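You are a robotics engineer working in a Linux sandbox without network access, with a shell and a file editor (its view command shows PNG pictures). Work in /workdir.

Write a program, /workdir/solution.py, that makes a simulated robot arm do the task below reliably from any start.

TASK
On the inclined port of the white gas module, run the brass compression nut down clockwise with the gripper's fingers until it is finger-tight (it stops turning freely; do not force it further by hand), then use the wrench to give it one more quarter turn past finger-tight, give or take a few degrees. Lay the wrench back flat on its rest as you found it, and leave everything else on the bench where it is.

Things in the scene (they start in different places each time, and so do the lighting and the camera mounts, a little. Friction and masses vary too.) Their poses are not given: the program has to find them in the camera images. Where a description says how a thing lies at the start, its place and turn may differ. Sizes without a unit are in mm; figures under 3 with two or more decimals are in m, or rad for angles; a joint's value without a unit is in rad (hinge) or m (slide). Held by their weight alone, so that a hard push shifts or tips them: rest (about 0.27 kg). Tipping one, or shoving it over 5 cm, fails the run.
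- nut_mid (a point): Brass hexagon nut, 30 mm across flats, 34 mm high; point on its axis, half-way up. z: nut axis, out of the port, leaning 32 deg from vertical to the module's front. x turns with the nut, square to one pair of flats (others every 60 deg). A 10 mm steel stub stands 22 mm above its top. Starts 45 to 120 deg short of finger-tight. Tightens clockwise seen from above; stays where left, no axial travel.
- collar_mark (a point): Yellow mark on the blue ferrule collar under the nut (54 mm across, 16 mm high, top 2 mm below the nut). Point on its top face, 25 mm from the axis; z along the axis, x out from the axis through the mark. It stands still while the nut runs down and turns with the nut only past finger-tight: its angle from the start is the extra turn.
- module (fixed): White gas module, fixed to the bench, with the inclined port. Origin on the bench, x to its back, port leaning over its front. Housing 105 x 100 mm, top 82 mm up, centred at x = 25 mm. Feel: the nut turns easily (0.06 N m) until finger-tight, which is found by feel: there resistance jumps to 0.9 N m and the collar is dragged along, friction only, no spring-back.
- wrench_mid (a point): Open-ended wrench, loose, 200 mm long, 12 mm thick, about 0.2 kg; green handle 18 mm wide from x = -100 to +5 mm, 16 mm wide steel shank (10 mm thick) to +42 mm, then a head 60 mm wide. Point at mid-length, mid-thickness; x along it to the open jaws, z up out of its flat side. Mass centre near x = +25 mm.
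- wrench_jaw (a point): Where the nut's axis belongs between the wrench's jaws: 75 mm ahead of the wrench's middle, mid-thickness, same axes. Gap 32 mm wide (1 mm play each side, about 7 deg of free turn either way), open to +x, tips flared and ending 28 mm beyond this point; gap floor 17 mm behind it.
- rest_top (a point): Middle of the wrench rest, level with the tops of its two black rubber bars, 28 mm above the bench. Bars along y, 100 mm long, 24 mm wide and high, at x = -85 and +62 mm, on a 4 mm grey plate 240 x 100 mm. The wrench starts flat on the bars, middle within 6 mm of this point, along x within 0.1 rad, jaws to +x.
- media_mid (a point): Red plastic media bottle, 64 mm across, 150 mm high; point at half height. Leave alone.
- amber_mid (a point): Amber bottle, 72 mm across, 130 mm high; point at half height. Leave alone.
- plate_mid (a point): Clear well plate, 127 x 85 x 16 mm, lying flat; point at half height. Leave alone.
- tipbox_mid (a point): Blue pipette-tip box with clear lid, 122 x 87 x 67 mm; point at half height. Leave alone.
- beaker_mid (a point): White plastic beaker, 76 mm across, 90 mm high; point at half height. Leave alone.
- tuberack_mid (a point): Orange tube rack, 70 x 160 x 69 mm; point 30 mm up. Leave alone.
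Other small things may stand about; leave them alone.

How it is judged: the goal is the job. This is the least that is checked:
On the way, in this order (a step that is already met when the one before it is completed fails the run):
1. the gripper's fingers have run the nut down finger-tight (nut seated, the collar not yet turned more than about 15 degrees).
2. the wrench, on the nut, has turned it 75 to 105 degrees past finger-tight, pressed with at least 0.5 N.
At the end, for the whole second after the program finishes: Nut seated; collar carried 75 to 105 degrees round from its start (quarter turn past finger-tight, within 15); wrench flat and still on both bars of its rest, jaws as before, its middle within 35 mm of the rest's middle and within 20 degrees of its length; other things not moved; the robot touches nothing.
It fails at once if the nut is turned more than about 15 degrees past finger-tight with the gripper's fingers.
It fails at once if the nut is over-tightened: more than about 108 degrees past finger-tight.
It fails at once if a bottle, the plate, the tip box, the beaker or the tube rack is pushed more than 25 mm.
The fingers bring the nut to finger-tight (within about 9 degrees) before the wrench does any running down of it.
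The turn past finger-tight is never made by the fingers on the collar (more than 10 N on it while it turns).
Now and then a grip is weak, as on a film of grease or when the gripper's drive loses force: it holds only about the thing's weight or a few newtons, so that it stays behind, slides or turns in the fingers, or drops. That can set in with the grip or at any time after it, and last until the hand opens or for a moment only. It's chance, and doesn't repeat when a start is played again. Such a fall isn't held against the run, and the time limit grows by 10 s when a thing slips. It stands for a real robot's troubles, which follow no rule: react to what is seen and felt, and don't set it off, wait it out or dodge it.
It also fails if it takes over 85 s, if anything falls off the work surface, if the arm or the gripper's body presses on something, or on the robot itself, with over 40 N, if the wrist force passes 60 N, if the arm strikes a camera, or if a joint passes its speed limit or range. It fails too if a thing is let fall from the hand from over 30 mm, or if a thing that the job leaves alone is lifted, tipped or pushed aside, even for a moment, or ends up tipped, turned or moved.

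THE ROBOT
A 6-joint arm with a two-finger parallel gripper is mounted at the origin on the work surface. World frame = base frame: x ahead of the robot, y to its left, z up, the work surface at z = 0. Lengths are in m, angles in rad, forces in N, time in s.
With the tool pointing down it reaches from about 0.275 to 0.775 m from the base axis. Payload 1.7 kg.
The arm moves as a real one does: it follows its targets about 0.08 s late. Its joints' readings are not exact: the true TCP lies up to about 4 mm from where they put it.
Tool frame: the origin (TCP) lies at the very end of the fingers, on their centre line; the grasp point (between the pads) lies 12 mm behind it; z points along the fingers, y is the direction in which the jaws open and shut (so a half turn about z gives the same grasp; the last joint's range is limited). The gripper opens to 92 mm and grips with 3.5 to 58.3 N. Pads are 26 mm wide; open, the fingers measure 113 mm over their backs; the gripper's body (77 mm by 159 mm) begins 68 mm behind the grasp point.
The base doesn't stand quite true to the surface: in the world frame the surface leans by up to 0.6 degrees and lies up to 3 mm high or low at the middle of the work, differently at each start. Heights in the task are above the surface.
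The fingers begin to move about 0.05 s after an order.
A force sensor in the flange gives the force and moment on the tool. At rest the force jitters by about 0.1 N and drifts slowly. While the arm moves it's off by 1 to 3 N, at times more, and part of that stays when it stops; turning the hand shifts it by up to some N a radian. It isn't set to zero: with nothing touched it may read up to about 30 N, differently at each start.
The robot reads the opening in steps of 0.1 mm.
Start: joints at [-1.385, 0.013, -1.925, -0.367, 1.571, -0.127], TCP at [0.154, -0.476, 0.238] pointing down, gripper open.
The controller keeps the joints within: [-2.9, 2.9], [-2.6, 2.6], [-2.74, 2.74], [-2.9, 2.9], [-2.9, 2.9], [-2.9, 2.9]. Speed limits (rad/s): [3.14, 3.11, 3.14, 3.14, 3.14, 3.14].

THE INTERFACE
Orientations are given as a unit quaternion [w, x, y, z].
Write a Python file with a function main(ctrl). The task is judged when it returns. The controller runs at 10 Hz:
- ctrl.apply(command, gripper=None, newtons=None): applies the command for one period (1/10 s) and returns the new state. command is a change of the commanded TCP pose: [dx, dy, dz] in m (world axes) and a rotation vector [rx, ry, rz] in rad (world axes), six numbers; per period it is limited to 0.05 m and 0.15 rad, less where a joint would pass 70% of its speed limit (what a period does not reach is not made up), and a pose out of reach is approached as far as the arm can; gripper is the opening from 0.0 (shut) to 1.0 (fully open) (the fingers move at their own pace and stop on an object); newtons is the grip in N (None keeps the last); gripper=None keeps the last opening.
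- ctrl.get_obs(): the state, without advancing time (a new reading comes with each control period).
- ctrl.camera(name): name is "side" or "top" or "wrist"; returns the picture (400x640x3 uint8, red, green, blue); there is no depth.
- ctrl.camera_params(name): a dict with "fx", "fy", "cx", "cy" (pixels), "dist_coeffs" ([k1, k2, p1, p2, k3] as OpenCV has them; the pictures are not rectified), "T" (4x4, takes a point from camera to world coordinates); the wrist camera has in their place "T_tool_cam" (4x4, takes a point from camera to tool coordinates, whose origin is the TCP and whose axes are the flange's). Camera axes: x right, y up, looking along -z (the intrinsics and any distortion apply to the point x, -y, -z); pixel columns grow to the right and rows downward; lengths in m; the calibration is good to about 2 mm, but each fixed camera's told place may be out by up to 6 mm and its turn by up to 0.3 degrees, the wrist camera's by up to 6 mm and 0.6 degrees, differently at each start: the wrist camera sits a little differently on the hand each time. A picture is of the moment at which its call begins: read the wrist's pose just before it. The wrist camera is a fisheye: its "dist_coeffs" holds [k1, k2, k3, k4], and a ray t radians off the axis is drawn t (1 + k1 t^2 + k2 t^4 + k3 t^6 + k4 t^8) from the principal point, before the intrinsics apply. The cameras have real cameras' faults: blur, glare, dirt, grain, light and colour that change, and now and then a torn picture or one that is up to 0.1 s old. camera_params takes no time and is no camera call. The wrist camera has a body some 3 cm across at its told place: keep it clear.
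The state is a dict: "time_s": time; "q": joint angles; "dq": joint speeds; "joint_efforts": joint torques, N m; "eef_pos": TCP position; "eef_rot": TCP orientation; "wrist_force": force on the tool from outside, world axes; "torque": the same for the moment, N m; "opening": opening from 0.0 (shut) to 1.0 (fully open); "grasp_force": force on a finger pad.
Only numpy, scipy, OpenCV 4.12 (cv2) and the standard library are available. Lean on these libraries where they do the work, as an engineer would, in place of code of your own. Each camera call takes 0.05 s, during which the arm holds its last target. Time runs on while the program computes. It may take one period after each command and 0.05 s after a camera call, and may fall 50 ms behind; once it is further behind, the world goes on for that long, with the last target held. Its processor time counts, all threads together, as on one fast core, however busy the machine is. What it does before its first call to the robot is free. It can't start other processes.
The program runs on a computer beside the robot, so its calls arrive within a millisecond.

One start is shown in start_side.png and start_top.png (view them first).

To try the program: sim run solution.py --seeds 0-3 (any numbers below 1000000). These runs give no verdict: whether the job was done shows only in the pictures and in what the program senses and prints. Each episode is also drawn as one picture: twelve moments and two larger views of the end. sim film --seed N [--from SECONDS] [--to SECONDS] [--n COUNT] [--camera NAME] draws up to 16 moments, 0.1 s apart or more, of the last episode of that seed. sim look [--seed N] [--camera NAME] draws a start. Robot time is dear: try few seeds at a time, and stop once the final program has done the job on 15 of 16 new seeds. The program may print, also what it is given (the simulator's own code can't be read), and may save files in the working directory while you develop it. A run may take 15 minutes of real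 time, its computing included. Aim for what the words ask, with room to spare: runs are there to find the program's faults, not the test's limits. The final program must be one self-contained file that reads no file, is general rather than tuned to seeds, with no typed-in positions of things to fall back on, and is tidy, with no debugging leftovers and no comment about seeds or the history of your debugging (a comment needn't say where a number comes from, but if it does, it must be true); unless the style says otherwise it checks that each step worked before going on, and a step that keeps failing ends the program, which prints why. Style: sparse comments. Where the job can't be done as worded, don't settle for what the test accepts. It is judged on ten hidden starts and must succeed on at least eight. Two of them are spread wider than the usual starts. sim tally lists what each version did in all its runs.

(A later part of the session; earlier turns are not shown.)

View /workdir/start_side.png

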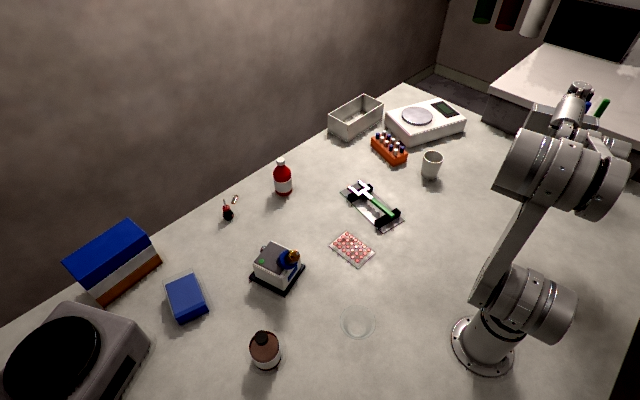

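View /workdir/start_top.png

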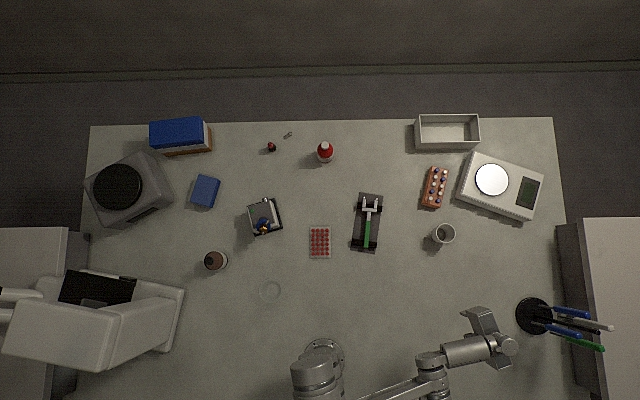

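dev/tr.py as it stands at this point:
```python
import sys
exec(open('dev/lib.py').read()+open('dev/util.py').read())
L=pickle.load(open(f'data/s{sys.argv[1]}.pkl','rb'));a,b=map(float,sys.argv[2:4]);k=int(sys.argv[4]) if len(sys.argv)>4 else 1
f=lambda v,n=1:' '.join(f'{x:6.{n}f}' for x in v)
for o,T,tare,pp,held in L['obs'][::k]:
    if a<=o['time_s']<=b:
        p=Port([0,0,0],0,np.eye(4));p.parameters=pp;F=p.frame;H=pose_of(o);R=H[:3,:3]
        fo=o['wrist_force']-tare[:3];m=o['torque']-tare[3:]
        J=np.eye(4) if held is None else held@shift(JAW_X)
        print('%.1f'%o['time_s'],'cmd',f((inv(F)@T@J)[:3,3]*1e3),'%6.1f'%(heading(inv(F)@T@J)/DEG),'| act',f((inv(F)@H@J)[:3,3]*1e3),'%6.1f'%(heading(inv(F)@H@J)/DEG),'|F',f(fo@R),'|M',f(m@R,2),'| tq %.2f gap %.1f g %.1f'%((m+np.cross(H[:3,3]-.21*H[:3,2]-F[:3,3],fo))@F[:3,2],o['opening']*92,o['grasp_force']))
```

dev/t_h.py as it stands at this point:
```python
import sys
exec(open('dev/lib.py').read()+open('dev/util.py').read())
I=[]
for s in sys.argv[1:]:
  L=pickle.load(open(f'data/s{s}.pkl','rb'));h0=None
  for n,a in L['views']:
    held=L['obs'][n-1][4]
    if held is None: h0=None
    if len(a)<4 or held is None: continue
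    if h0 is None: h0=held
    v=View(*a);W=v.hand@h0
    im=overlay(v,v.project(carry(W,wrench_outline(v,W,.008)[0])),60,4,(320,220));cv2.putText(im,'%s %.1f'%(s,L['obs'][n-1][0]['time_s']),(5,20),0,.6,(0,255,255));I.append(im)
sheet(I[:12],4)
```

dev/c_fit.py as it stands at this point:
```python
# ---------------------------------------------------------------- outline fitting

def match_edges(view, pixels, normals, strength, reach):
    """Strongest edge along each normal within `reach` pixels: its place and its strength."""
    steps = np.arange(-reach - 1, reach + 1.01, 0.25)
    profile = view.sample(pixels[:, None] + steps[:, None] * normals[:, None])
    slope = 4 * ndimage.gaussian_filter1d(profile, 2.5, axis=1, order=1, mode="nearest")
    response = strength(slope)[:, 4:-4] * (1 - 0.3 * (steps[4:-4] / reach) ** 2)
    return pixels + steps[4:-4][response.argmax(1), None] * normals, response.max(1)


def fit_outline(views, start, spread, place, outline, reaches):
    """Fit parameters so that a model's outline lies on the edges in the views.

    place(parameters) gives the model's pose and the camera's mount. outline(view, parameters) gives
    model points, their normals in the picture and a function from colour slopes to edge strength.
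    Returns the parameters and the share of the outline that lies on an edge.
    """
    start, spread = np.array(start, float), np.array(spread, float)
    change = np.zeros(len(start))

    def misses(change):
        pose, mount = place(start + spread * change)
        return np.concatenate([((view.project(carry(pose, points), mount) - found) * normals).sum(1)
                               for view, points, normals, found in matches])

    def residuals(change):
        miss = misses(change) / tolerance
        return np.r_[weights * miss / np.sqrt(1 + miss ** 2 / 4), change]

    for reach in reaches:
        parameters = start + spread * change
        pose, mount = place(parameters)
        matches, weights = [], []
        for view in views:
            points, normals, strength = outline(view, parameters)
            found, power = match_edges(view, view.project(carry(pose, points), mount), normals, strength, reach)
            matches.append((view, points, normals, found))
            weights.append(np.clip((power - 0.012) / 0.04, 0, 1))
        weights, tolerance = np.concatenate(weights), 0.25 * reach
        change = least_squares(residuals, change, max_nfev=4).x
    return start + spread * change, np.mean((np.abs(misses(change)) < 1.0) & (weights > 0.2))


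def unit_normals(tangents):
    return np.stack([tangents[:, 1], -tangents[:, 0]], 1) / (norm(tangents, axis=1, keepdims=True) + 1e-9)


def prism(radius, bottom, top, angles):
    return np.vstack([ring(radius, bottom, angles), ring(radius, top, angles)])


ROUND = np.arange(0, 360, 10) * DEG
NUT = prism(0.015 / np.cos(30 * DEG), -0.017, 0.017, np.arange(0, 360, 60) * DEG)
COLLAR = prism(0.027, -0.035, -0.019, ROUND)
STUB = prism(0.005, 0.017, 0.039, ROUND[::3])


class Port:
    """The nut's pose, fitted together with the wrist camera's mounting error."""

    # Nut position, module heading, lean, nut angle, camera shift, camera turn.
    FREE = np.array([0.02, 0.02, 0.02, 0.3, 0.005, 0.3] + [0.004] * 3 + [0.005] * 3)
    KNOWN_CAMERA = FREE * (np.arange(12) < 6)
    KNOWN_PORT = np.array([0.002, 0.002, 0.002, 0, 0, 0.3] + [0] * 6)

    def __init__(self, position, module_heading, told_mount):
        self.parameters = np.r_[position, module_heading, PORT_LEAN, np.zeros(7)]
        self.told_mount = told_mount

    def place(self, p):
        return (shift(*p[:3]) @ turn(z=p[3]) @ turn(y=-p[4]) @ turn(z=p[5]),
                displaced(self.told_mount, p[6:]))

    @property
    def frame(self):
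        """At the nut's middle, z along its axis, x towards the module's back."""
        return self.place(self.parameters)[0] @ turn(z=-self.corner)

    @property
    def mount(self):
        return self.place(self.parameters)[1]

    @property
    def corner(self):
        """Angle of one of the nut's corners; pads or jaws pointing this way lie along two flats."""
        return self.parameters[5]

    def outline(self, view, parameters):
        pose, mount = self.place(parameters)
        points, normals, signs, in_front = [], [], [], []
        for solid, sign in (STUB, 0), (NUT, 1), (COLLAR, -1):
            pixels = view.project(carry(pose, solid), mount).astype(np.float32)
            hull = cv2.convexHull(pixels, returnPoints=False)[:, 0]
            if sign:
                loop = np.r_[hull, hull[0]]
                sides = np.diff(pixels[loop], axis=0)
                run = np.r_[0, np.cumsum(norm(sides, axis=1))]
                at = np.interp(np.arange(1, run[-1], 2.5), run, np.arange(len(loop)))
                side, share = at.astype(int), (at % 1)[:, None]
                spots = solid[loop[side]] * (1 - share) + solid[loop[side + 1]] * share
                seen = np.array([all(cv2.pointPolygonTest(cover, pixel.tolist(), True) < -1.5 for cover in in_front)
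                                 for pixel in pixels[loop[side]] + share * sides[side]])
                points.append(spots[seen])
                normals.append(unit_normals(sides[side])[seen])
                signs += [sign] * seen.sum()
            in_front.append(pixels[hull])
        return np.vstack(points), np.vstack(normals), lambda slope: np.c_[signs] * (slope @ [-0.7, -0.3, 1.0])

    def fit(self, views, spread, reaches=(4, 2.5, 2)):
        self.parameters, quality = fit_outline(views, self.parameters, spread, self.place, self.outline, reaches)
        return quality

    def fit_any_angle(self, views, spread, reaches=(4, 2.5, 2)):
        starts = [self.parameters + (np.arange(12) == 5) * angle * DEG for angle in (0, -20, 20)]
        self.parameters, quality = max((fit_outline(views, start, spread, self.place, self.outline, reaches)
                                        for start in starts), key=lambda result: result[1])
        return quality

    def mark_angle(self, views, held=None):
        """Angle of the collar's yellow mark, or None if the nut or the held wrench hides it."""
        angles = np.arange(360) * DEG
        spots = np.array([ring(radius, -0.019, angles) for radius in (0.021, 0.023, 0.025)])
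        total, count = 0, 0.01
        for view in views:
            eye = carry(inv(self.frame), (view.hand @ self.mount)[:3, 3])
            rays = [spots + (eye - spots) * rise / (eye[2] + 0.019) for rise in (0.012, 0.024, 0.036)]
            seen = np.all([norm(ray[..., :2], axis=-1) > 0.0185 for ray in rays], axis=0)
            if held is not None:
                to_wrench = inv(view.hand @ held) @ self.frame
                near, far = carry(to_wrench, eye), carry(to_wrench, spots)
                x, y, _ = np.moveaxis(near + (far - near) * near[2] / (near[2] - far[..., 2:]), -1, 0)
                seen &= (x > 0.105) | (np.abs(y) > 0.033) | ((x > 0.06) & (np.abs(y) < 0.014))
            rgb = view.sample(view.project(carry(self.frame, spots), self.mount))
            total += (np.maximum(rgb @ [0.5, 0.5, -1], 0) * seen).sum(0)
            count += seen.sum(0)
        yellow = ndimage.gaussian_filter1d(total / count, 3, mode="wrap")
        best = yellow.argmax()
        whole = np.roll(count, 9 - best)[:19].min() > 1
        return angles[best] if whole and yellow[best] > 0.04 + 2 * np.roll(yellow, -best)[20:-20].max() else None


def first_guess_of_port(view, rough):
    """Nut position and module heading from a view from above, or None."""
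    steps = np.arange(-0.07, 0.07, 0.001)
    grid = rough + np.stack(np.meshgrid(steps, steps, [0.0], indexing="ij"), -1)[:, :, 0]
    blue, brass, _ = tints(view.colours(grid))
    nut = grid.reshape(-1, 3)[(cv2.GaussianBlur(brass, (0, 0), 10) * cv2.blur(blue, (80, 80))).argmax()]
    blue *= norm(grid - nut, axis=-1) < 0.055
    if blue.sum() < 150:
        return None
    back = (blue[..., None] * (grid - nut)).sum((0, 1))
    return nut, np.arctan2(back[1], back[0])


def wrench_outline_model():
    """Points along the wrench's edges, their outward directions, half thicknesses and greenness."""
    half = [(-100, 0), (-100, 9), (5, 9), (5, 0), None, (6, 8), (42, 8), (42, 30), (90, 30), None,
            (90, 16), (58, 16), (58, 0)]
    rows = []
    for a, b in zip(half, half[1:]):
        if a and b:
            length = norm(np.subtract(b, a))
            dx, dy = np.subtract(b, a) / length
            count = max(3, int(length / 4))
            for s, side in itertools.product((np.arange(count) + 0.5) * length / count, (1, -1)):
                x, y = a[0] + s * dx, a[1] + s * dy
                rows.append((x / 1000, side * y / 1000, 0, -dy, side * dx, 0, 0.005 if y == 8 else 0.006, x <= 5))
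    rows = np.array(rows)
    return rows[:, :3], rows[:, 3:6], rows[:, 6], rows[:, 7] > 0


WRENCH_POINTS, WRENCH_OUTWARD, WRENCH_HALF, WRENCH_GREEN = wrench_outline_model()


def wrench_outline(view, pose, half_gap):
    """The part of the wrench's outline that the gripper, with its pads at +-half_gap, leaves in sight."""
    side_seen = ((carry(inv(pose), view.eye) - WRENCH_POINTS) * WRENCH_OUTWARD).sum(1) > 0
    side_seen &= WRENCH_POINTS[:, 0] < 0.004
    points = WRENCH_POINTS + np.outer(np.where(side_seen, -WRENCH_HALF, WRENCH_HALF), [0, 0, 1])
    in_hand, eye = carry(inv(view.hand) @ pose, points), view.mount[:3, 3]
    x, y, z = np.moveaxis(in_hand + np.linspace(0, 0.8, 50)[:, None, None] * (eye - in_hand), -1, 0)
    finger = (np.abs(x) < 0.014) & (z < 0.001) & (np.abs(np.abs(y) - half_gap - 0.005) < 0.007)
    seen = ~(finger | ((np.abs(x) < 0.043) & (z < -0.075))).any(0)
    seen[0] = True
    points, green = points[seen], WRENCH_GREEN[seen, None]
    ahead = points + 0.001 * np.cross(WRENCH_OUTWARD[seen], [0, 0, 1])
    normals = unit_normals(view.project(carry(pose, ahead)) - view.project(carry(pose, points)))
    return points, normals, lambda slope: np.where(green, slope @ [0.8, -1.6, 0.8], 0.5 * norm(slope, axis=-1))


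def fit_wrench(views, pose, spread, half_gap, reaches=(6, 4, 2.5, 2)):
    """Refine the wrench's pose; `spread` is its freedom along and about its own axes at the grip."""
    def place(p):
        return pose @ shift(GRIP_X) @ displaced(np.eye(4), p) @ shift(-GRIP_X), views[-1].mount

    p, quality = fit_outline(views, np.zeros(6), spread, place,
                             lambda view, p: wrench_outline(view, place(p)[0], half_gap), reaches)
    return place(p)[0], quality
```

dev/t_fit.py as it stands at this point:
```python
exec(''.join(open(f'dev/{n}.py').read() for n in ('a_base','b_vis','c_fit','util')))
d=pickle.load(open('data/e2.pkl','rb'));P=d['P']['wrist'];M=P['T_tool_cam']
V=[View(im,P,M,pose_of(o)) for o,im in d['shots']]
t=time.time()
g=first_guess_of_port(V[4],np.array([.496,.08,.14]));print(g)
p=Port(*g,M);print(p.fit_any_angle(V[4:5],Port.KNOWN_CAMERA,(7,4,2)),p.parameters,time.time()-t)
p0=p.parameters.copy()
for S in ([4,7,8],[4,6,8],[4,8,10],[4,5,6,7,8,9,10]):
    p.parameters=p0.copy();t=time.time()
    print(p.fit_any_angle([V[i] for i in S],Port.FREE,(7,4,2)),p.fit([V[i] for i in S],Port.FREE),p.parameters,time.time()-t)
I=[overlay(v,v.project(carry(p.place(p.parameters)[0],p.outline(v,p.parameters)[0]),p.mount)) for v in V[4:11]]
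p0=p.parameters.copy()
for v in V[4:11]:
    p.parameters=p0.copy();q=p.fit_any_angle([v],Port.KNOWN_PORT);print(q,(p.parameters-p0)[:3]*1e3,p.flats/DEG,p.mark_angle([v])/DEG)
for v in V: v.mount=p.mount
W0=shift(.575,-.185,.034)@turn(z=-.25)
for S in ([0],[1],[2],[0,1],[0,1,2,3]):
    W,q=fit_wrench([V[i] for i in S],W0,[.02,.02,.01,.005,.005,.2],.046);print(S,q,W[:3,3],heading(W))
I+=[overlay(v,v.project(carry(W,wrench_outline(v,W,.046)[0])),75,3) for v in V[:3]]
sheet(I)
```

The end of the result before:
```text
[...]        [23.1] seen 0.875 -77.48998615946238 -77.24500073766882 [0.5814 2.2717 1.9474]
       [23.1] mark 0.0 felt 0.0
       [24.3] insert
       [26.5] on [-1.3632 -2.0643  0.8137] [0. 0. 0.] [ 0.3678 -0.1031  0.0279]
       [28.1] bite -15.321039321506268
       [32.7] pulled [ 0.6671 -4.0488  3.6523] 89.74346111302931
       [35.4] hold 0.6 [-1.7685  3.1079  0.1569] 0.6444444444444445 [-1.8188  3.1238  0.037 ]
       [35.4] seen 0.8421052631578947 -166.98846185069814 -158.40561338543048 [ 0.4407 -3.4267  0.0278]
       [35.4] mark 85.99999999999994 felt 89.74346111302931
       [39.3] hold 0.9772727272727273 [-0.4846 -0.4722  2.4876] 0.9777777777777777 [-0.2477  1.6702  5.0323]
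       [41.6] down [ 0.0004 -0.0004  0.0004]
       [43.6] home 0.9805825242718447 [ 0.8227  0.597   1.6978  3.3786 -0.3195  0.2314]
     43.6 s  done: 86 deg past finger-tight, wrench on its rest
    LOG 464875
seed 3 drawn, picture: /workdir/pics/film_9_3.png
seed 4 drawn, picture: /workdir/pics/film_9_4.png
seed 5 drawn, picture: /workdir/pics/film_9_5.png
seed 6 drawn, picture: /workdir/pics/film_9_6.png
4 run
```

```bash
cd /workdir; python3 dev/tr.py 5 10 11.2; echo; python3 dev/tr.py 4 18.8 20.6; echo; python3 dev/tr.py 3 26.5 29 2;python3 dev/tr.py 3 29 32 5; python3 dev/tr.py 3 32 35.2; echo;  python3 dev/tr.py 6 26.5 35.4 3
python3 - <<'E'
exec(open('dev/ed.py').read())
ed('c_fit',("    seen = ~(finger | ((np.abs(x) < 0.043) & (z < -0.075))).any(0)\n","    body = ((x < 0.012) & (z < -0.075)) | ((x < 0.04) & (z < -0.122))\n    seen = ~(finger | body).any(0)\n"),("np.linspace(0, 0.8, 50)","np.linspace(0, 0.95, 80)"))
E
cat dev/a_base.py dev/b_vis.py dev/c_fit.py dev/d_arm.py dev/e_job.py > dev/lib.py; python3 dev/t_h.py 4 5 6
```

View /workdir/data/m.png

```text
10.1 cmd    0.1    0.1   -4.0  -15.6 | act    0.6   -0.5   -5.2  -13.8 |F    1.6    0.8   -2.6 |M   0.02   0.15   0.10 | tq -0.10 gap 29.9 g 14.0
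10.2 cmd    0.2    0.1   -4.0  -18.1 | act    0.6   -0.5   -5.2  -16.3 |F    1.9   -0.3   -2.7 |M   0.04   0.15   0.11 | tq -0.11 gap 29.9 g 14.0
10.3 cmd    0.2    0.1   -3.9  -20.6 | act    0.6   -0.5   -5.2  -18.8 |F    1.5    1.3   -1.7 |M   0.02   0.17   0.14 | tq -0.14 gap 29.9 g 14.0
10.4 cmd    0.2    0.1   -3.9  -23.1 | act    0.6   -0.5   -5.2  -21.3 |F    1.4    0.4   -2.3 |M   0.03   0.15   0.14 | tq -0.14 gap 29.9 g 14.0
10.5 cmd    0.3    0.1   -3.8  -25.6 | act    0.6   -0.5   -5.2  -23.8 |F    0.4   -0.5   -2.0 |M   0.12  -0.06  -0.22 | tq 0.23 gap 30.0 g 14.0
10.6 cmd    0.3    0.1   -3.8  -28.1 | act    0.6   -0.5   -5.2  -26.2 |F    1.1    0.2   -1.9 |M   0.06  -0.08  -0.25 | tq 0.25 gap 30.5 g 14.0
10.7 cmd    0.3    0.0   -3.8  -30.6 | act    0.5   -0.5   -5.2  -28.7 |F   -0.2   -0.2   -1.9 |M   0.12  -0.08  -0.27 | tq 0.27 gap 31.0 g 14.0
10.8 cmd    0.3    0.0   -3.8  -33.1 | act    0.5   -0.5   -5.2  -31.2 |F    0.9   -0.7   -1.8 |M   0.12  -0.10  -0.25 | tq 0.25 gap 31.6 g 14.0
10.9 cmd    0.3    0.1   -3.8  -35.6 | act    0.5   -0.5   -5.2  -33.8 |F    1.1    0.6   -1.7 |M   0.08  -0.06  -0.18 | tq 0.18 gap 32.0 g 14.0
11.0 cmd    0.3    0.0   -3.8  -38.1 | act    0.5   -0.5   -5.2  -36.3 |F    0.8   -0.7   -1.7 |M   0.14  -0.03  -0.18 | tq 0.19 gap 32.4 g 14.0
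11.1 cmd    0.3    0.0   -3.8  -40.6 | act    0.5   -0.5   -5.3  -38.8 |F    0.8   -1.1   -0.8 |M   0.11  -0.10  -0.13 | tq 0.13 gap 32.7 g 14.0
11.2 cmd    0.3    0.0   -3.8  -40.6 | act    0.5   -0.5   -5.2  -40.4 |F    0.4   -0.6    0.6 |M   0.17  -0.16   0.32 | tq -0.32 gap 38.7 g 0.0

18.8 cmd    2.3 -374.5 -128.1    4.2 | act    1.4 -374.4 -128.1    4.3 |F   -0.0    0.3    0.7 |M   0.01  -0.10  -0.01 | tq -0.15 gap 15.7 g 58.0
18.9 cmd    2.3 -374.5 -128.1    4.2 | act    1.4 -374.5 -128.1    4.3 |F   -0.0    0.5    0.6 |M  -0.05  -0.08  -0.01 | tq -0.14 gap 15.6 g 58.0
19.0 cmd   56.1 -371.2 -140.8    4.2 | act   54.4 -371.1 -142.3    4.3 |F    0.1   -0.1    1.0 |M   0.05  -0.03  -0.01 | tq -0.15 gap 15.9 g 11.1
19.1 cmd   56.1 -371.2 -140.8    4.2 | act   55.0 -371.1 -141.8    4.3 |F    0.2   -0.4    1.9 |M   0.12   0.00  -0.02 | tq -0.31 gap 16.0 g 6.8
19.2 cmd   56.1 -371.2 -140.8    4.2 | act   55.6 -371.1 -141.2    4.3 |F    0.1   -0.8    1.3 |M   0.13  -0.00  -0.01 | tq -0.22 gap 16.0 g 6.8
19.7 cmd   54.9 -370.9 -142.4    4.3 | act   56.6 -371.1 -140.4    4.3 |F   -0.2   -0.6   -0.6 |M   0.01  -0.04   0.01 | tq 0.08 gap 16.0 g 6.8
19.8 cmd   53.7 -370.6 -143.9    4.3 | act   57.1 -371.1 -140.4    4.3 |F   -0.3   -1.1   -2.1 |M   0.05   0.02   0.02 | tq 0.35 gap 16.0 g 6.8
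19.9 cmd   52.6 -370.4 -145.4    4.3 | act   56.2 -371.1 -142.0    4.3 |F    0.1   -0.6   -2.1 |M   0.05   0.01   0.02 | tq 0.46 gap 16.0 g 6.8
20.0 cmd   51.4 -370.1 -146.9    4.3 | act   54.4 -371.2 -144.3    4.3 |F    1.4    0.8   -1.3 |M  -0.11   0.06  -0.00 | tq 0.70 gap 16.0 g 6.8
20.1 cmd   50.2 -369.9 -148.4    4.3 | act   52.9 -371.2 -146.4    4.3 |F    0.5    0.1   -1.6 |M  -0.13   0.03   0.01 | tq 0.53 gap 16.0 g 6.8
20.2 cmd   50.2 -369.9 -148.4    4.3 | act   51.8 -371.2 -147.8    4.2 |F    0.4    0.7   -2.3 |M  -0.19   0.04   0.01 | tq 0.60 gap 15.9 g 6.8
20.3 cmd   50.2 -369.9 -148.4    4.3 | act   51.6 -371.2 -147.9    4.2 |F    1.0    1.0   -1.8 |M  -0.20   0.11   0.00 | tq 0.69 gap 15.9 g 6.8
20.4 cmd   50.2 -369.9 -148.4    4.3 | act   51.2 -371.2 -148.0    4.2 |F    0.8    0.1   -1.7 |M  -0.12   0.03   0.01 | tq 0.65 gap 21.7 g 0.0
20.5 cmd   50.2 -369.9 -148.4    4.3 | act   50.6 -371.2 -148.1    4.2 |F    0.6   -0.1   -1.7 |M  -0.11   0.03   0.02 | tq 0.58 gap 34.0 g 0.0

26.6 cmd    0.7   -3.1   -0.0  104.2 | act    0.7   -3.1    0.4  104.2 |F   -2.0   -2.0    0.0 |M   0.39  -0.26  -0.15 | tq 0.04 gap 15.6 g 58.0
26.8 cmd    0.4   -3.3   -0.0  102.2 | act    1.1   -3.0    0.3  103.0 |F   -6.0   -7.1   -0.4 |M   1.33  -0.92  -0.48 | tq 0.08 gap 15.6 g 58.1
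26.9 cmd   -0.4   -4.1    0.0  100.2 | act    0.8   -3.1    0.3  101.1 |F   -5.1   -6.1    0.4 |M   1.24  -0.87  -0.45 | tq 0.11 gap 15.6 g 58.1
27.1 cmd   -1.0   -4.8   -0.0   98.2 | act    0.6   -3.5    0.5   99.1 |F   -5.3   -5.9    1.3 |M   1.12  -0.86  -0.41 | tq 0.08 gap 15.6 g 58.0
27.4 cmd   -1.6   -5.4   -0.2   96.2 | act    0.4   -3.9    0.7   97.2 |F   -4.1   -5.9    1.6 |M   1.07  -0.83  -0.40 | tq 0.07 gap 15.6 g 58.0
27.6 cmd   -2.3   -5.9   -0.4   94.2 | act    0.4   -4.1    1.1   95.2 |F   -3.2   -5.4    5.0 |M   0.88  -0.82  -0.53 | tq 0.23 gap 15.6 g 58.1
27.8 cmd   -2.7   -6.2   -0.8   92.2 | act    0.1   -4.8    0.7   93.1 |F    0.3   -0.5    0.2 |M   0.03   0.13  -0.55 | tq 0.53 gap 15.6 g 58.1
27.9 cmd   -2.9   -6.1   -0.8   89.2 | act   -0.1   -5.3    0.6   90.7 |F    1.3    3.6    0.5 |M  -0.70   0.39  -0.66 | tq 0.87 gap 15.7 g 58.2
28.1 cmd   -2.8   -6.0   -0.8   85.2 | act   -0.3   -5.4    0.6   86.8 |F    2.3    4.2    1.3 |M  -0.75   0.48  -0.70 | tq 0.94 gap 15.7 g 58.2
28.4 cmd   -2.7   -5.9   -0.9   81.2 | act   -0.4   -5.4    0.5   82.8 |F    1.9    3.3   -1.0 |M  -0.53   0.45  -0.76 | tq 0.95 gap 15.7 g 58.2
28.6 cmd   -2.7   -5.7   -0.9   77.2 | act   -0.6   -5.4    0.5   78.8 |F    1.7    2.6    0.2 |M  -0.45   0.42  -0.78 | tq 0.94 gap 15.7 g 58.2
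28.8 cmd   -2.8   -5.6   -0.9   73.2 | act   -0.8   -5.4    0.4   74.7 |F    1.9    2.9    0.4 |M  -0.37   0.39  -0.80 | tq 0.97 gap 15.7 g 58.3
28.9 cmd   -2.9   -5.5   -0.9   69.2 | act   -1.0   -5.4    0.4   70.7 |F    0.5    2.2   -0.7 |M  -0.32   0.39  -0.82 | tq 0.95 gap 15.7 g 58.3
29.1 cmd   -3.0   -5.5   -0.9   67.2 | act   -1.1   -5.4    0.4   68.7 |F    1.6    1.8   -0.8 |M  -0.33   0.40  -0.82 | tq 0.92 gap 15.7 g 58.3
29.6 cmd   -3.1   -5.2   -0.7   57.2 | act   -1.7   -5.3    0.1   58.7 |F    0.9    1.8   -2.5 |M  -0.33   0.41  -0.82 | tq 0.92 gap 15.7 g 58.3
30.1 cmd   -3.1   -4.9   -0.2   47.2 | act   -2.3   -5.1   -0.3   48.7 |F    2.3    2.7   -4.7 |M  -0.42   0.61  -0.80 | tq 0.95 gap 15.7 g 58.3
30.6 cmd   -2.7   -4.5    0.7   37.2 | act   -2.9   -5.0    0.1   38.6 |F    5.0    1.9   -0.5 |M  -0.20   1.10  -0.86 | tq 0.99 gap 15.7 g 58.3
31.1 cmd   -1.7   -3.2    0.8   27.2 | act   -3.4   -4.9    0.2   28.4 |F    4.6   -0.2    0.0 |M   0.30   0.83  -1.01 | tq 1.01 gap 15.7 g 58.5
31.6 cmd   -1.5   -2.4    0.8   17.2 | act   -3.8   -4.4    0.1   18.3 |F    2.3   -2.1   -0.2 |M   0.38   0.44  -1.02 | tq 0.91 gap 15.7 g 58.5
32.0 cmd   -1.5   -1.7    0.9    7.2 | act   -4.1   -3.9   -0.0    8.3 |F    0.9   -2.2   -0.4 |M   0.46   0.21  -1.05 | tq 0.93 gap 15.7 g 58.5
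32.1 cmd   -1.5   -1.6    0.9    5.2 | act   -4.1   -3.8   -0.0    6.3 |F    0.5   -2.1   -0.8 |M   0.46   0.18  -1.04 | tq 0.93 gap 15.7 g 58.5
32.2 cmd   -1.5   -1.5    0.9    3.5 | act   -4.2   -3.6   -0.0    4.4 |F    0.1   -1.6   -0.4 |M   0.44   0.14  -1.03 | tq 0.94 gap 15.7 g 58.5
32.4 cmd   -1.5   -1.4    0.9    2.5 | act   -4.2   -3.5   -0.1    3.0 |F   -0.6   -1.0   -0.9 |M   0.36   0.00  -1.00 | tq 0.95 gap 15.7 g 58.5
32.5 cmd   -1.5   -1.4    0.9    2.0 | act   -4.1   -3.3    0.0    2.2 |F   -3.3    0.2   -0.5 |M   0.10  -0.57  -0.94 | tq 0.94 gap 15.7 g 58.4
32.5 cmd   -1.6   -1.4    0.9    2.0 | act   -4.0   -3.1    0.2    1.8 |F   -6.1    1.8    0.6 |M  -0.21  -1.05  -0.84 | tq 0.92 gap 15.7 g 58.3
32.6 cmd   -1.9   -1.6    0.9    3.8 | act   -4.0   -2.6    0.3    2.4 |F   -6.2    4.9    1.3 |M  -0.84  -1.26  -0.46 | tq 0.72 gap 15.6 g 58.1
32.8 cmd   -2.2   -2.0    0.8    5.6 | act   -3.9   -1.9    0.4    4.0 |F   -7.6    8.1    2.0 |M  -1.65  -1.69   0.26 | tq 0.18 gap 15.7 g 58.0
32.9 cmd   -2.6   -2.6    0.7    7.4 | act   -4.0   -1.9    0.5    5.8 |F   -7.3    5.9    3.0 |M  -1.19  -1.52   0.43 | tq -0.11 gap 15.7 g 58.0
33.0 cmd   -3.0   -3.0    0.5    9.2 | act   -3.9   -2.1    0.6    7.6 |F   -7.5    6.0    4.1 |M  -0.97  -1.65   0.37 | tq -0.05 gap 15.7 g 58.0
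33.0 cmd   -3.3   -3.5    0.3   11.0 | act   -3.9   -2.3    0.8    9.4 |F   -7.2    4.3    6.3 |M  -0.78  -1.77   0.31 | tq -0.08 gap 15.7 g 58.0
33.1 cmd   -3.7   -3.9   -0.1   12.2 | act   -3.9   -2.5    0.8   11.1 |F   -7.9    3.0    5.8 |M  -0.56  -1.72   0.25 | tq -0.10 gap 15.7 g 58.0
33.2 cmd   -4.1   -4.1   -0.4   12.2 | act   -3.8   -2.6    0.6   12.0 |F   -7.6    1.3    4.3 |M  -0.33  -1.70   0.18 | tq -0.12 gap 15.7 g 58.0
33.4 cmd   -4.5   -4.3   -0.6   12.2 | act   -3.9   -2.8    0.3   12.1 |F   -6.7    1.1    1.3 |M  -0.11  -1.34   0.10 | tq -0.05 gap 15.7 g 58.0
33.5 cmd   -5.6   -4.6   -0.3   12.2 | act   -4.0   -2.9    0.3   12.2 |F   -4.2    0.4    1.0 |M  -0.02  -0.81   0.07 | tq -0.06 gap 15.6 g 58.0
33.5 cmd   -7.2   -5.0    0.4   12.2 | act   -4.1   -3.2    0.7   12.3 |F   -0.5   -2.5    5.1 |M   0.61  -0.39  -0.10 | tq -0.04 gap 15.6 g 58.0
33.6 cmd   -9.2   -5.3    1.1   12.2 | act   -4.4   -3.2    1.3   12.4 |F    8.1   -1.9   11.8 |M   0.31   0.91  -0.06 | tq -0.04 gap 15.6 g 58.0
33.8 cmd  -11.0   -5.5    1.5   12.2 | act   -4.8   -2.9    2.2   12.6 |F   13.7    0.0   13.0 |M   0.09   1.97  -0.03 | tq 0.06 gap 15.6 g 58.0
33.9 cmd  -12.8   -5.9    1.9   12.2 | act   -5.2   -2.9    3.1   12.7 |F   17.9    0.3   13.5 |M  -0.11   2.78  -0.01 | tq 0.05 gap 15.7 g 58.0
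34.0 cmd  -14.5   -6.3    2.4   12.2 | act   -8.0   -4.2    3.4   12.7 |F    0.2   -6.0   -7.0 |M   1.28   0.52  -0.44 | tq 0.07 gap 15.6 g 58.1
34.0 cmd  -17.6   -6.6    4.3   12.2 | act  -10.4   -4.5    4.4   12.6 |F   11.9   -2.5    0.5 |M   0.59   2.15  -0.24 | tq 0.11 gap 15.6 g 58.0
34.1 cmd  -20.3   -7.1    5.9   12.2 | act  -16.9   -6.1    4.2   12.3 |F   -0.4    0.7    0.5 |M   0.03  -0.04   0.02 | tq 0.03 gap 15.6 g 58.0
34.2 cmd  -23.8   -7.8    7.6   12.2 | act  -21.7   -7.4    5.6   12.2 |F    0.4   -0.0    0.6 |M   0.03  -0.02   0.01 | tq -0.01 gap 15.6 g 58.0
34.4 cmd  -27.6   -8.6    9.4   12.2 | act  -24.9   -8.6    8.2   12.2 |F    0.9    0.1    0.4 |M   0.02   0.01   0.01 | tq -0.00 gap 15.6 g 58.0
34.5 cmd  -31.5   -9.5   11.3   12.2 | act  -28.6   -9.4   10.4   12.2 |F    0.4    0.6    0.0 |M   0.03  -0.01   0.01 | tq 0.04 gap 15.6 g 58.0
34.5 cmd  -35.6  -10.4   13.3   12.2 | act  -32.6  -10.2   12.3   12.2 |F    0.5    0.9    0.4 |M   0.02   0.00   0.02 | tq 0.06 gap 15.6 g 58.0
34.6 cmd  -39.9  -11.3   15.4   12.2 | act  -36.8  -11.0   14.4   12.2 |F    0.2   -0.2    0.5 |M   0.03   0.00   0.02 | tq -0.04 gap 15.6 g 58.0
34.8 cmd  -44.4  -12.3   17.5   12.2 | act  -41.1  -11.9   16.5   12.2 |F    0.2    0.1   -0.2 |M   0.02   0.01   0.00 | tq 0.00 gap 15.6 g 58.0
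34.9 cmd  -49.0  -13.3   19.7   12.2 | act  -45.6  -12.9   18.7   12.2 |F   -0.1    0.4    0.4 |M   0.02  -0.01   0.02 | tq 0.02 gap 15.6 g 58.0
35.0 cmd  -53.8  -14.3   22.1   12.2 | act  -50.3  -13.9   21.0   12.2 |F    0.5    0.1    0.3 |M   0.02  -0.01   0.02 | tq 0.00 gap 15.6 g 58.0
35.0 cmd  -53.8  -14.3   22.1   12.2 | act  -54.0  -14.7   22.6   12.1 |F   -0.7   -0.6   -0.2 |M   0.03  -0.06   0.01 | tq -0.08 gap 15.6 g 58.0
35.1 cmd  -53.8  -14.3   22.1   12.2 | act  -54.2  -14.6   22.7   12.2 |F    0.2   -0.1   -0.1 |M   0.03   0.01   0.01 | tq -0.02 gap 15.6 g 58.0

26.8 cmd   -2.3   -1.9   -0.0   39.8 | act   -0.8   -1.9    1.5   40.4 |F    0.8   -0.3   -0.0 |M   0.06  -0.02  -0.05 | tq 0.03 gap 15.6 g 58.0
27.1 cmd   -2.4   -1.8   -0.0   36.8 | act   -1.8   -2.0    0.6   37.4 |F   -0.3    0.2   -0.2 |M   0.00  -0.01  -0.00 | tq 0.01 gap 15.6 g 58.0
27.4 cmd   -2.5   -1.7   -0.0   33.8 | act   -2.4   -2.1    0.4   34.4 |F   -0.2    0.6   -0.3 |M  -0.05   0.03   0.00 | tq 0.03 gap 15.6 g 58.0
27.7 cmd   -2.6   -1.5   -0.0   30.8 | act   -2.3   -2.0    0.5   31.4 |F    1.4    2.1    1.1 |M  -0.27   0.13  -0.17 | tq 0.29 gap 15.7 g 58.0
28.0 cmd   -2.5   -1.5   -0.1   27.8 | act   -1.7   -1.9    0.7   28.4 |F    2.2    3.2    3.0 |M  -0.46   0.33  -0.43 | tq 0.61 gap 15.7 g 58.1
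28.3 cmd   -2.1   -1.5   -0.4   22.8 | act   -1.4   -1.9    0.6   24.2 |F    2.2    3.3    1.3 |M  -0.64   0.25  -0.72 | tq 0.90 gap 15.7 g 58.2
28.6 cmd   -1.8   -1.4   -0.6   16.8 | act   -1.3   -1.9    0.4   18.2 |F    0.4    3.4   -0.8 |M  -0.66   0.11  -0.75 | tq 0.93 gap 15.7 g 58.2
28.9 cmd   -1.8   -1.4   -0.5   10.8 | act   -1.3   -1.9    0.4   12.2 |F    1.0    3.5   -0.3 |M  -0.65   0.12  -0.73 | tq 0.92 gap 15.7 g 58.2
29.2 cmd   -1.7   -1.4   -0.5    4.8 | act   -1.3   -1.9    0.4    6.2 |F    0.8    3.8   -0.1 |M  -0.67   0.15  -0.72 | tq 0.93 gap 15.7 g 58.2
29.5 cmd   -1.6   -1.5   -0.4   -1.2 | act   -1.4   -2.0    0.3    0.2 |F    2.3    4.0   -2.2 |M  -0.58   0.45  -0.75 | tq 0.98 gap 15.7 g 58.2
29.8 cmd   -1.3   -1.5    0.0   -7.2 | act   -1.5   -2.0   -0.1   -5.8 |F    3.5    3.0   -6.8 |M  -0.45   0.99  -0.79 | tq 0.96 gap 15.7 g 58.3
30.1 cmd   -0.7   -1.6    0.9  -13.2 | act   -1.5   -2.1    0.2  -11.7 |F    2.9    1.6   -2.9 |M  -0.18   0.86  -0.84 | tq 0.93 gap 15.7 g 58.3
30.4 cmd   -0.3   -1.6    1.3  -19.2 | act   -1.5   -2.1    0.2  -17.7 |F    3.1    2.4   -3.6 |M  -0.17   0.72  -0.89 | tq 1.02 gap 15.7 g 58.3
30.7 cmd    0.1   -1.6    1.6  -25.2 | act   -1.5   -2.1    0.4  -23.7 |F    2.3    0.6   -1.5 |M  -0.05   0.57  -0.90 | tq 0.94 gap 15.7 g 58.3
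31.0 cmd    0.3   -1.5    1.8  -31.2 | act   -1.5   -2.0    0.3  -29.7 |F    2.0    1.6   -2.4 |M  -0.09   0.47  -0.86 | tq 0.95 gap 15.7 g 58.3
31.3 cmd    0.6   -1.4    1.9  -37.2 | act   -1.5   -2.0    0.4  -35.7 |F    1.5    1.5   -1.5 |M  -0.09   0.42  -0.88 | tq 0.96 gap 15.7 g 58.3
31.6 cmd    0.8   -1.3    2.1  -43.2 | act   -1.4   -2.0    0.4  -41.7 |F    1.2    3.0   -1.6 |M  -0.12   0.39  -0.86 | tq 1.02 gap 15.7 g 58.3
31.9 cmd    0.9   -1.3    2.2  -49.2 | act   -1.4   -1.9    0.4  -47.7 |F    1.9    2.0   -2.1 |M  -0.13   0.35  -0.87 | tq 0.98 gap 15.7 g 58.3
32.2 cmd    1.1   -1.3    2.4  -55.2 | act   -1.4   -1.9    0.5  -53.6 |F    1.2    1.7   -1.7 |M  -0.09   0.31  -0.90 | tq 0.99 gap 15.7 g 58.3
32.5 cmd    1.3   -1.3    2.6  -61.2 | act   -1.4   -1.9    0.5  -59.6 |F    0.3    1.7   -1.9 |M  -0.11   0.20  -0.88 | tq 0.97 gap 15.7 g 58.3
32.8 cmd    1.2   -1.4    2.5  -62.9 | act   -1.1   -1.8    1.2  -62.7 |F   -0.3    4.9    5.9 |M  -0.69  -0.37  -0.72 | tq 0.97 gap 15.7 g 58.2
33.1 cmd   -0.3   -2.0    1.2  -55.6 | act    0.0   -1.3    2.3  -57.5 |F   -1.4    6.3   10.9 |M  -1.10  -0.96   0.35 | tq -0.03 gap 15.7 g 58.0
33.4 cmd   -1.5   -2.8   -0.3  -49.0 | act   -0.4   -1.0    1.8  -50.4 |F    3.2    5.7    6.6 |M  -0.92   0.13   0.31 | tq -0.01 gap 15.7 g 58.0
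33.7 cmd   -2.4   -2.8   -0.7  -49.0 | act   -0.5   -1.3    1.3  -49.0 |F   -0.9    2.1    1.1 |M  -0.36  -0.35   0.14 | tq -0.03 gap 15.7 g 57.9
34.0 cmd   -6.0    1.7    1.9  -49.0 | act   -1.4   -1.5    2.0  -49.2 |F    7.7   -6.1    9.2 |M   1.16   0.87  -0.25 | tq -0.05 gap 15.6 g 58.0
34.3 cmd   -8.9    7.1    4.0  -49.0 | act   -4.3    1.1    3.2  -49.4 |F   11.8   -4.7    3.5 |M   1.02   1.91  -0.34 | tq 0.11 gap 15.6 g 58.0
34.6 cmd  -15.0   14.8    8.9  -49.0 | act  -12.7   11.2    6.6  -49.1 |F   -1.0   -0.1    0.2 |M   0.20  -0.17  -0.05 | tq 0.04 gap 15.7 g 57.9
34.9 cmd  -23.3   24.3   14.8  -49.0 | act  -20.8   21.9   13.9  -49.0 |F   -1.1   -0.5    0.9 |M   0.26  -0.16  -0.09 | tq 0.04 gap 15.7 g 57.9
35.2 cmd  -32.6   35.0   21.5  -49.0 | act  -30.1   32.3   20.4  -49.0 |F   -1.0   -0.9    0.3 |M   0.26  -0.18  -0.06 | tq -0.03 gap 15.7 g 57.9
```

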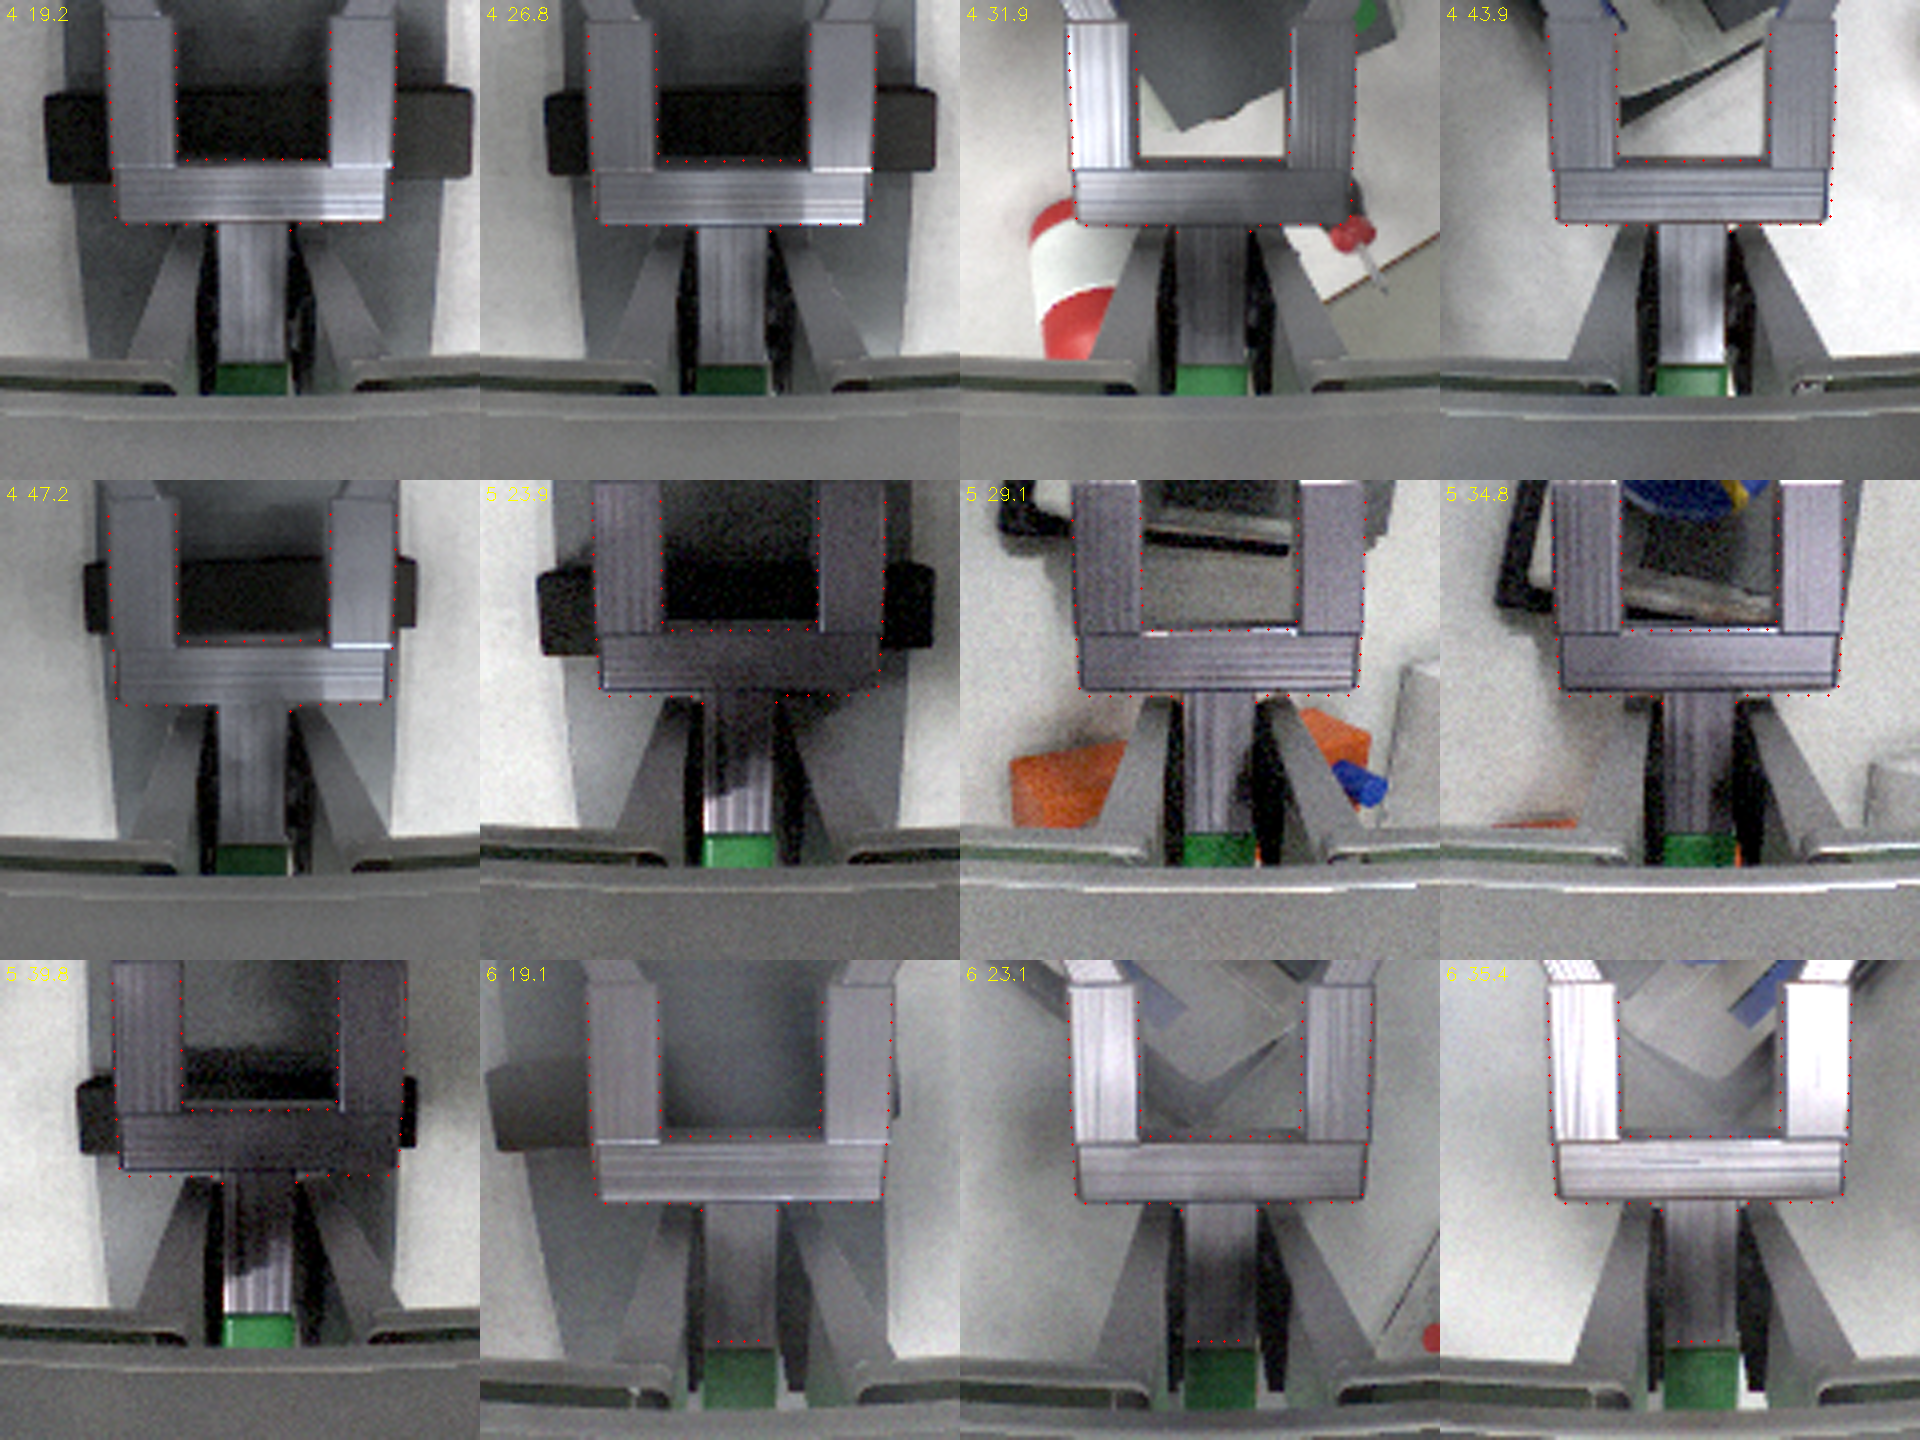

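```bash
cd /workdir; mkdir -p data/keep; for s in 1 2 3 4 5 6; do cp data/s$s.pkl data/keep/k$s.pkl; done
cat > dev/t_h2.py <<'E'
import sys,glob
exec(''.join(open(f'dev/{n}.py').read() for n in ('a_base','b_vis','c_fit','d_arm','e_job','util')))
cv2.setNumThreads(1);np.set_printoptions(precision=1)
for f in sys.argv[1:]:
  L=pickle.load(open(f,'rb'));h0=None
  for n,a in L['views']:
    held=L['obs'][n-1][4]
    if held is None: h0=None
    if len(a)<4 or held is None: continue
    if h0 is None: h0=held
    v=View(*a)
    def fit(h):
        p,q=fit_wrench([v],v.hand@h,Job.IN_HAND,.008,(5,3,2));return centred(inv(v.hand)@p),q,q*len(wrench_outline(v,p,.008)[0])
    pads=shift(z=-PAD_DEPTH)
    R=[fit(shift(sl)@pads@turn(y=sw*DEG)@inv(pads)@h0) for sl in (-.009,0,.009) for sw in (-45,-30,-15,0,15,30)]
    d=lambda r:'%s q%.2f n%d'%(difference(h0@shift(GRIP_X),r[0]@shift(GRIP_X))[::2]*[1e3,1e3,57],r[1],r[2])
    print(f[-6:],'%.1f'%L['obs'][n-1][0]['time_s'],d(fit(h0)),'| byq',d(max(R,key=lambda r:r[1])),'| byn',d(max(R,key=lambda r:r[2])))
E
python3 dev/t_h2.py data/keep/k?.pkl
```

```text
k1.pkl 18.9 [1.7 4.5 7. ] q0.74 n47 | byq [1.5 4.7 6.7] q0.78 n49 | byn [1.5 4.7 6.7] q0.78 n49
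k1.pkl 23.0 [ 1.6 -4.8 -1. ] q0.62 n40 | byq [2.5 0.4 5.4] q0.68 n44 | byn [2.5 0.4 5.4] q0.68 n44
k1.pkl 34.6 [ 0.5 -2.5 -1.4] q0.71 n46 | byq [ 0.5 -2.5 -1.4] q0.71 n46 | byn [ 0.5 -2.5 -1.4] q0.71 n46
k1.pkl 38.9 [ 0.3 -3.4 -1.8] q0.68 n44 | byq [3.2 3.3 7.1] q0.82 n53 | byn [3.2 3.3 7.1] q0.82 n53
k2.pkl 19.6 [ 1.2 -5.5 -5.3] q0.90 n60 | byq [ 1.2 -5.6 -5.3] q0.90 n60 | byn [ 1.2 -5.6 -5.3] q0.90 n60
k2.pkl 24.0 [ 0.9 -5.9 -5.8] q0.75 n50 | byq [ 0.9 -4.4 -3.2] q0.78 n52 | byn [ 0.9 -4.4 -3.2] q0.78 n52
k2.pkl 35.4 [ -5.7  10.1 -15.5] q0.71 n45 | byq [-3.3 25.1  9.8] q0.79 n51 | byn [-3.3 25.1  9.8] q0.79 n51
k2.pkl 39.0 [ -4.1   5.7 -18.8] q0.87 n55 | byq [ -3.    1.2 -24.7] q0.89 n58 | byn [ -3.    1.2 -24.7] q0.89 n58
k2.pkl 43.2 [ -3.5  -0.9 -22.6] q0.72 n44 | byq [ -3.2  -1.8 -25.8] q0.82 n53 | byn [ -3.2  -1.8 -25.8] q0.82 n53
k3.pkl 18.4 [ 0.7 -2.1 -1.5] q0.77 n50 | byq [-0.1 10.3 12.8] q0.89 n58 | byn [-0.1 10.3 12.8] q0.89 n58
k3.pkl 23.3 [ 0.6 -4.1 -4.1] q0.83 n55 | byq [ 0.6 -4.1 -4.1] q0.83 n55 | byn [ 0.6 -4.1 -4.1] q0.83 n55
k3.pkl 35.1 [-0.4 -1.3 -0.8] q0.78 n51 | byq [-1.1 -0.7 -4.4] q0.82 n53 | byn [-1.1 -0.7 -4.4] q0.82 n53
k3.pkl 39.3 [-1.7  0.2  0.3] q0.78 n51 | byq [ 1.2 -4.4 -5.9] q0.88 n59 | byn [ 1.2 -4.4 -5.9] q0.88 n59
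k4.pkl 19.2 [0.3 8.4 9.9] q0.92 n60 | byq [-0.   6.1  6.3] q0.93 n60 | byn [-0.   6.1  6.3] q0.93 n60
k4.pkl 26.8 [-0.2 10.3 12.9] q0.97 n62 | byq [-0.5  8.2  9.6] q0.98 n60 | byn [-0.2  9.9 12.7] q0.98 n63
k4.pkl 31.9 [ 1.  -1.3 -1.1] q0.73 n46 | byq [ 0.8 -3.6 -4.2] q0.76 n48 | byn [ 0.8 -3.6 -4.2] q0.76 n48
k4.pkl 43.9 [1.5 0.1 1.5] q0.76 n48 | byq [ 1.2 -2.  -1.7] q0.84 n53 | byn [ 1.2 -2.  -1.7] q0.84 n53
k4.pkl 47.2 [ 0.6 10.8 14.4] q0.78 n51 | byq [ 1.7 -3.6 -2.1] q0.83 n52 | byn [ 1.7 -3.6 -2.1] q0.83 n52
k5.pkl 23.9 [ 1.9 -2.6 -3. ] q0.90 n57 | byq [ 2.  -4.2 -5. ] q0.90 n57 | byn [ 2.  -4.2 -5. ] q0.90 n57
k5.pkl 29.1 [0.7 0.5 2.2] q0.79 n48 | byq [ 0.4 -0.8 -0.1] q0.85 n52 | byn [ 0.4 -0.8 -0.1] q0.85 n52
k5.pkl 34.8 [ 2.6  3.5 10.1] q0.81 n51 | byq [ 2.6  3.8 10.4] q0.84 n53 | byn [ 7.7  5.  13.5] q0.81 n56
k5.pkl 39.8 [ 2.7 -0.5  1.7] q0.76 n48 | byq [ 2.2 -4.2 -3.8] q0.87 n55 | byn [ 2.2 -4.2 -3.8] q0.87 n55
k6.pkl 19.1 [ 0.6 10.  14.4] q0.83 n54 | byq [ 0.7 10.8 15.4] q0.91 n59 | byn [ 0.7 10.8 15.4] q0.91 n59
k6.pkl 23.1 [-1.6 -1.  -0.3] q0.72 n47 | byq [-1.6 -1.  -0.3] q0.72 n47 | byn [ 1.7 -5.8 -5.4] q0.72 n48
k6.pkl 35.4 [-1.7 -0.4 -3.8] q0.60 n39 | byq [ -4.4   3.7 -16.9] q0.70 n44 | byn [ -4.4   3.7 -16.9] q0.70 n44
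k6.pkl 39.3 [-0.4 -0.4  2.2] q0.77 n50 | byq [ 0.8  7.2 10.8] q0.91 n59 | byn [ 2.1 -5.8 -4.5] q0.88 n59
```

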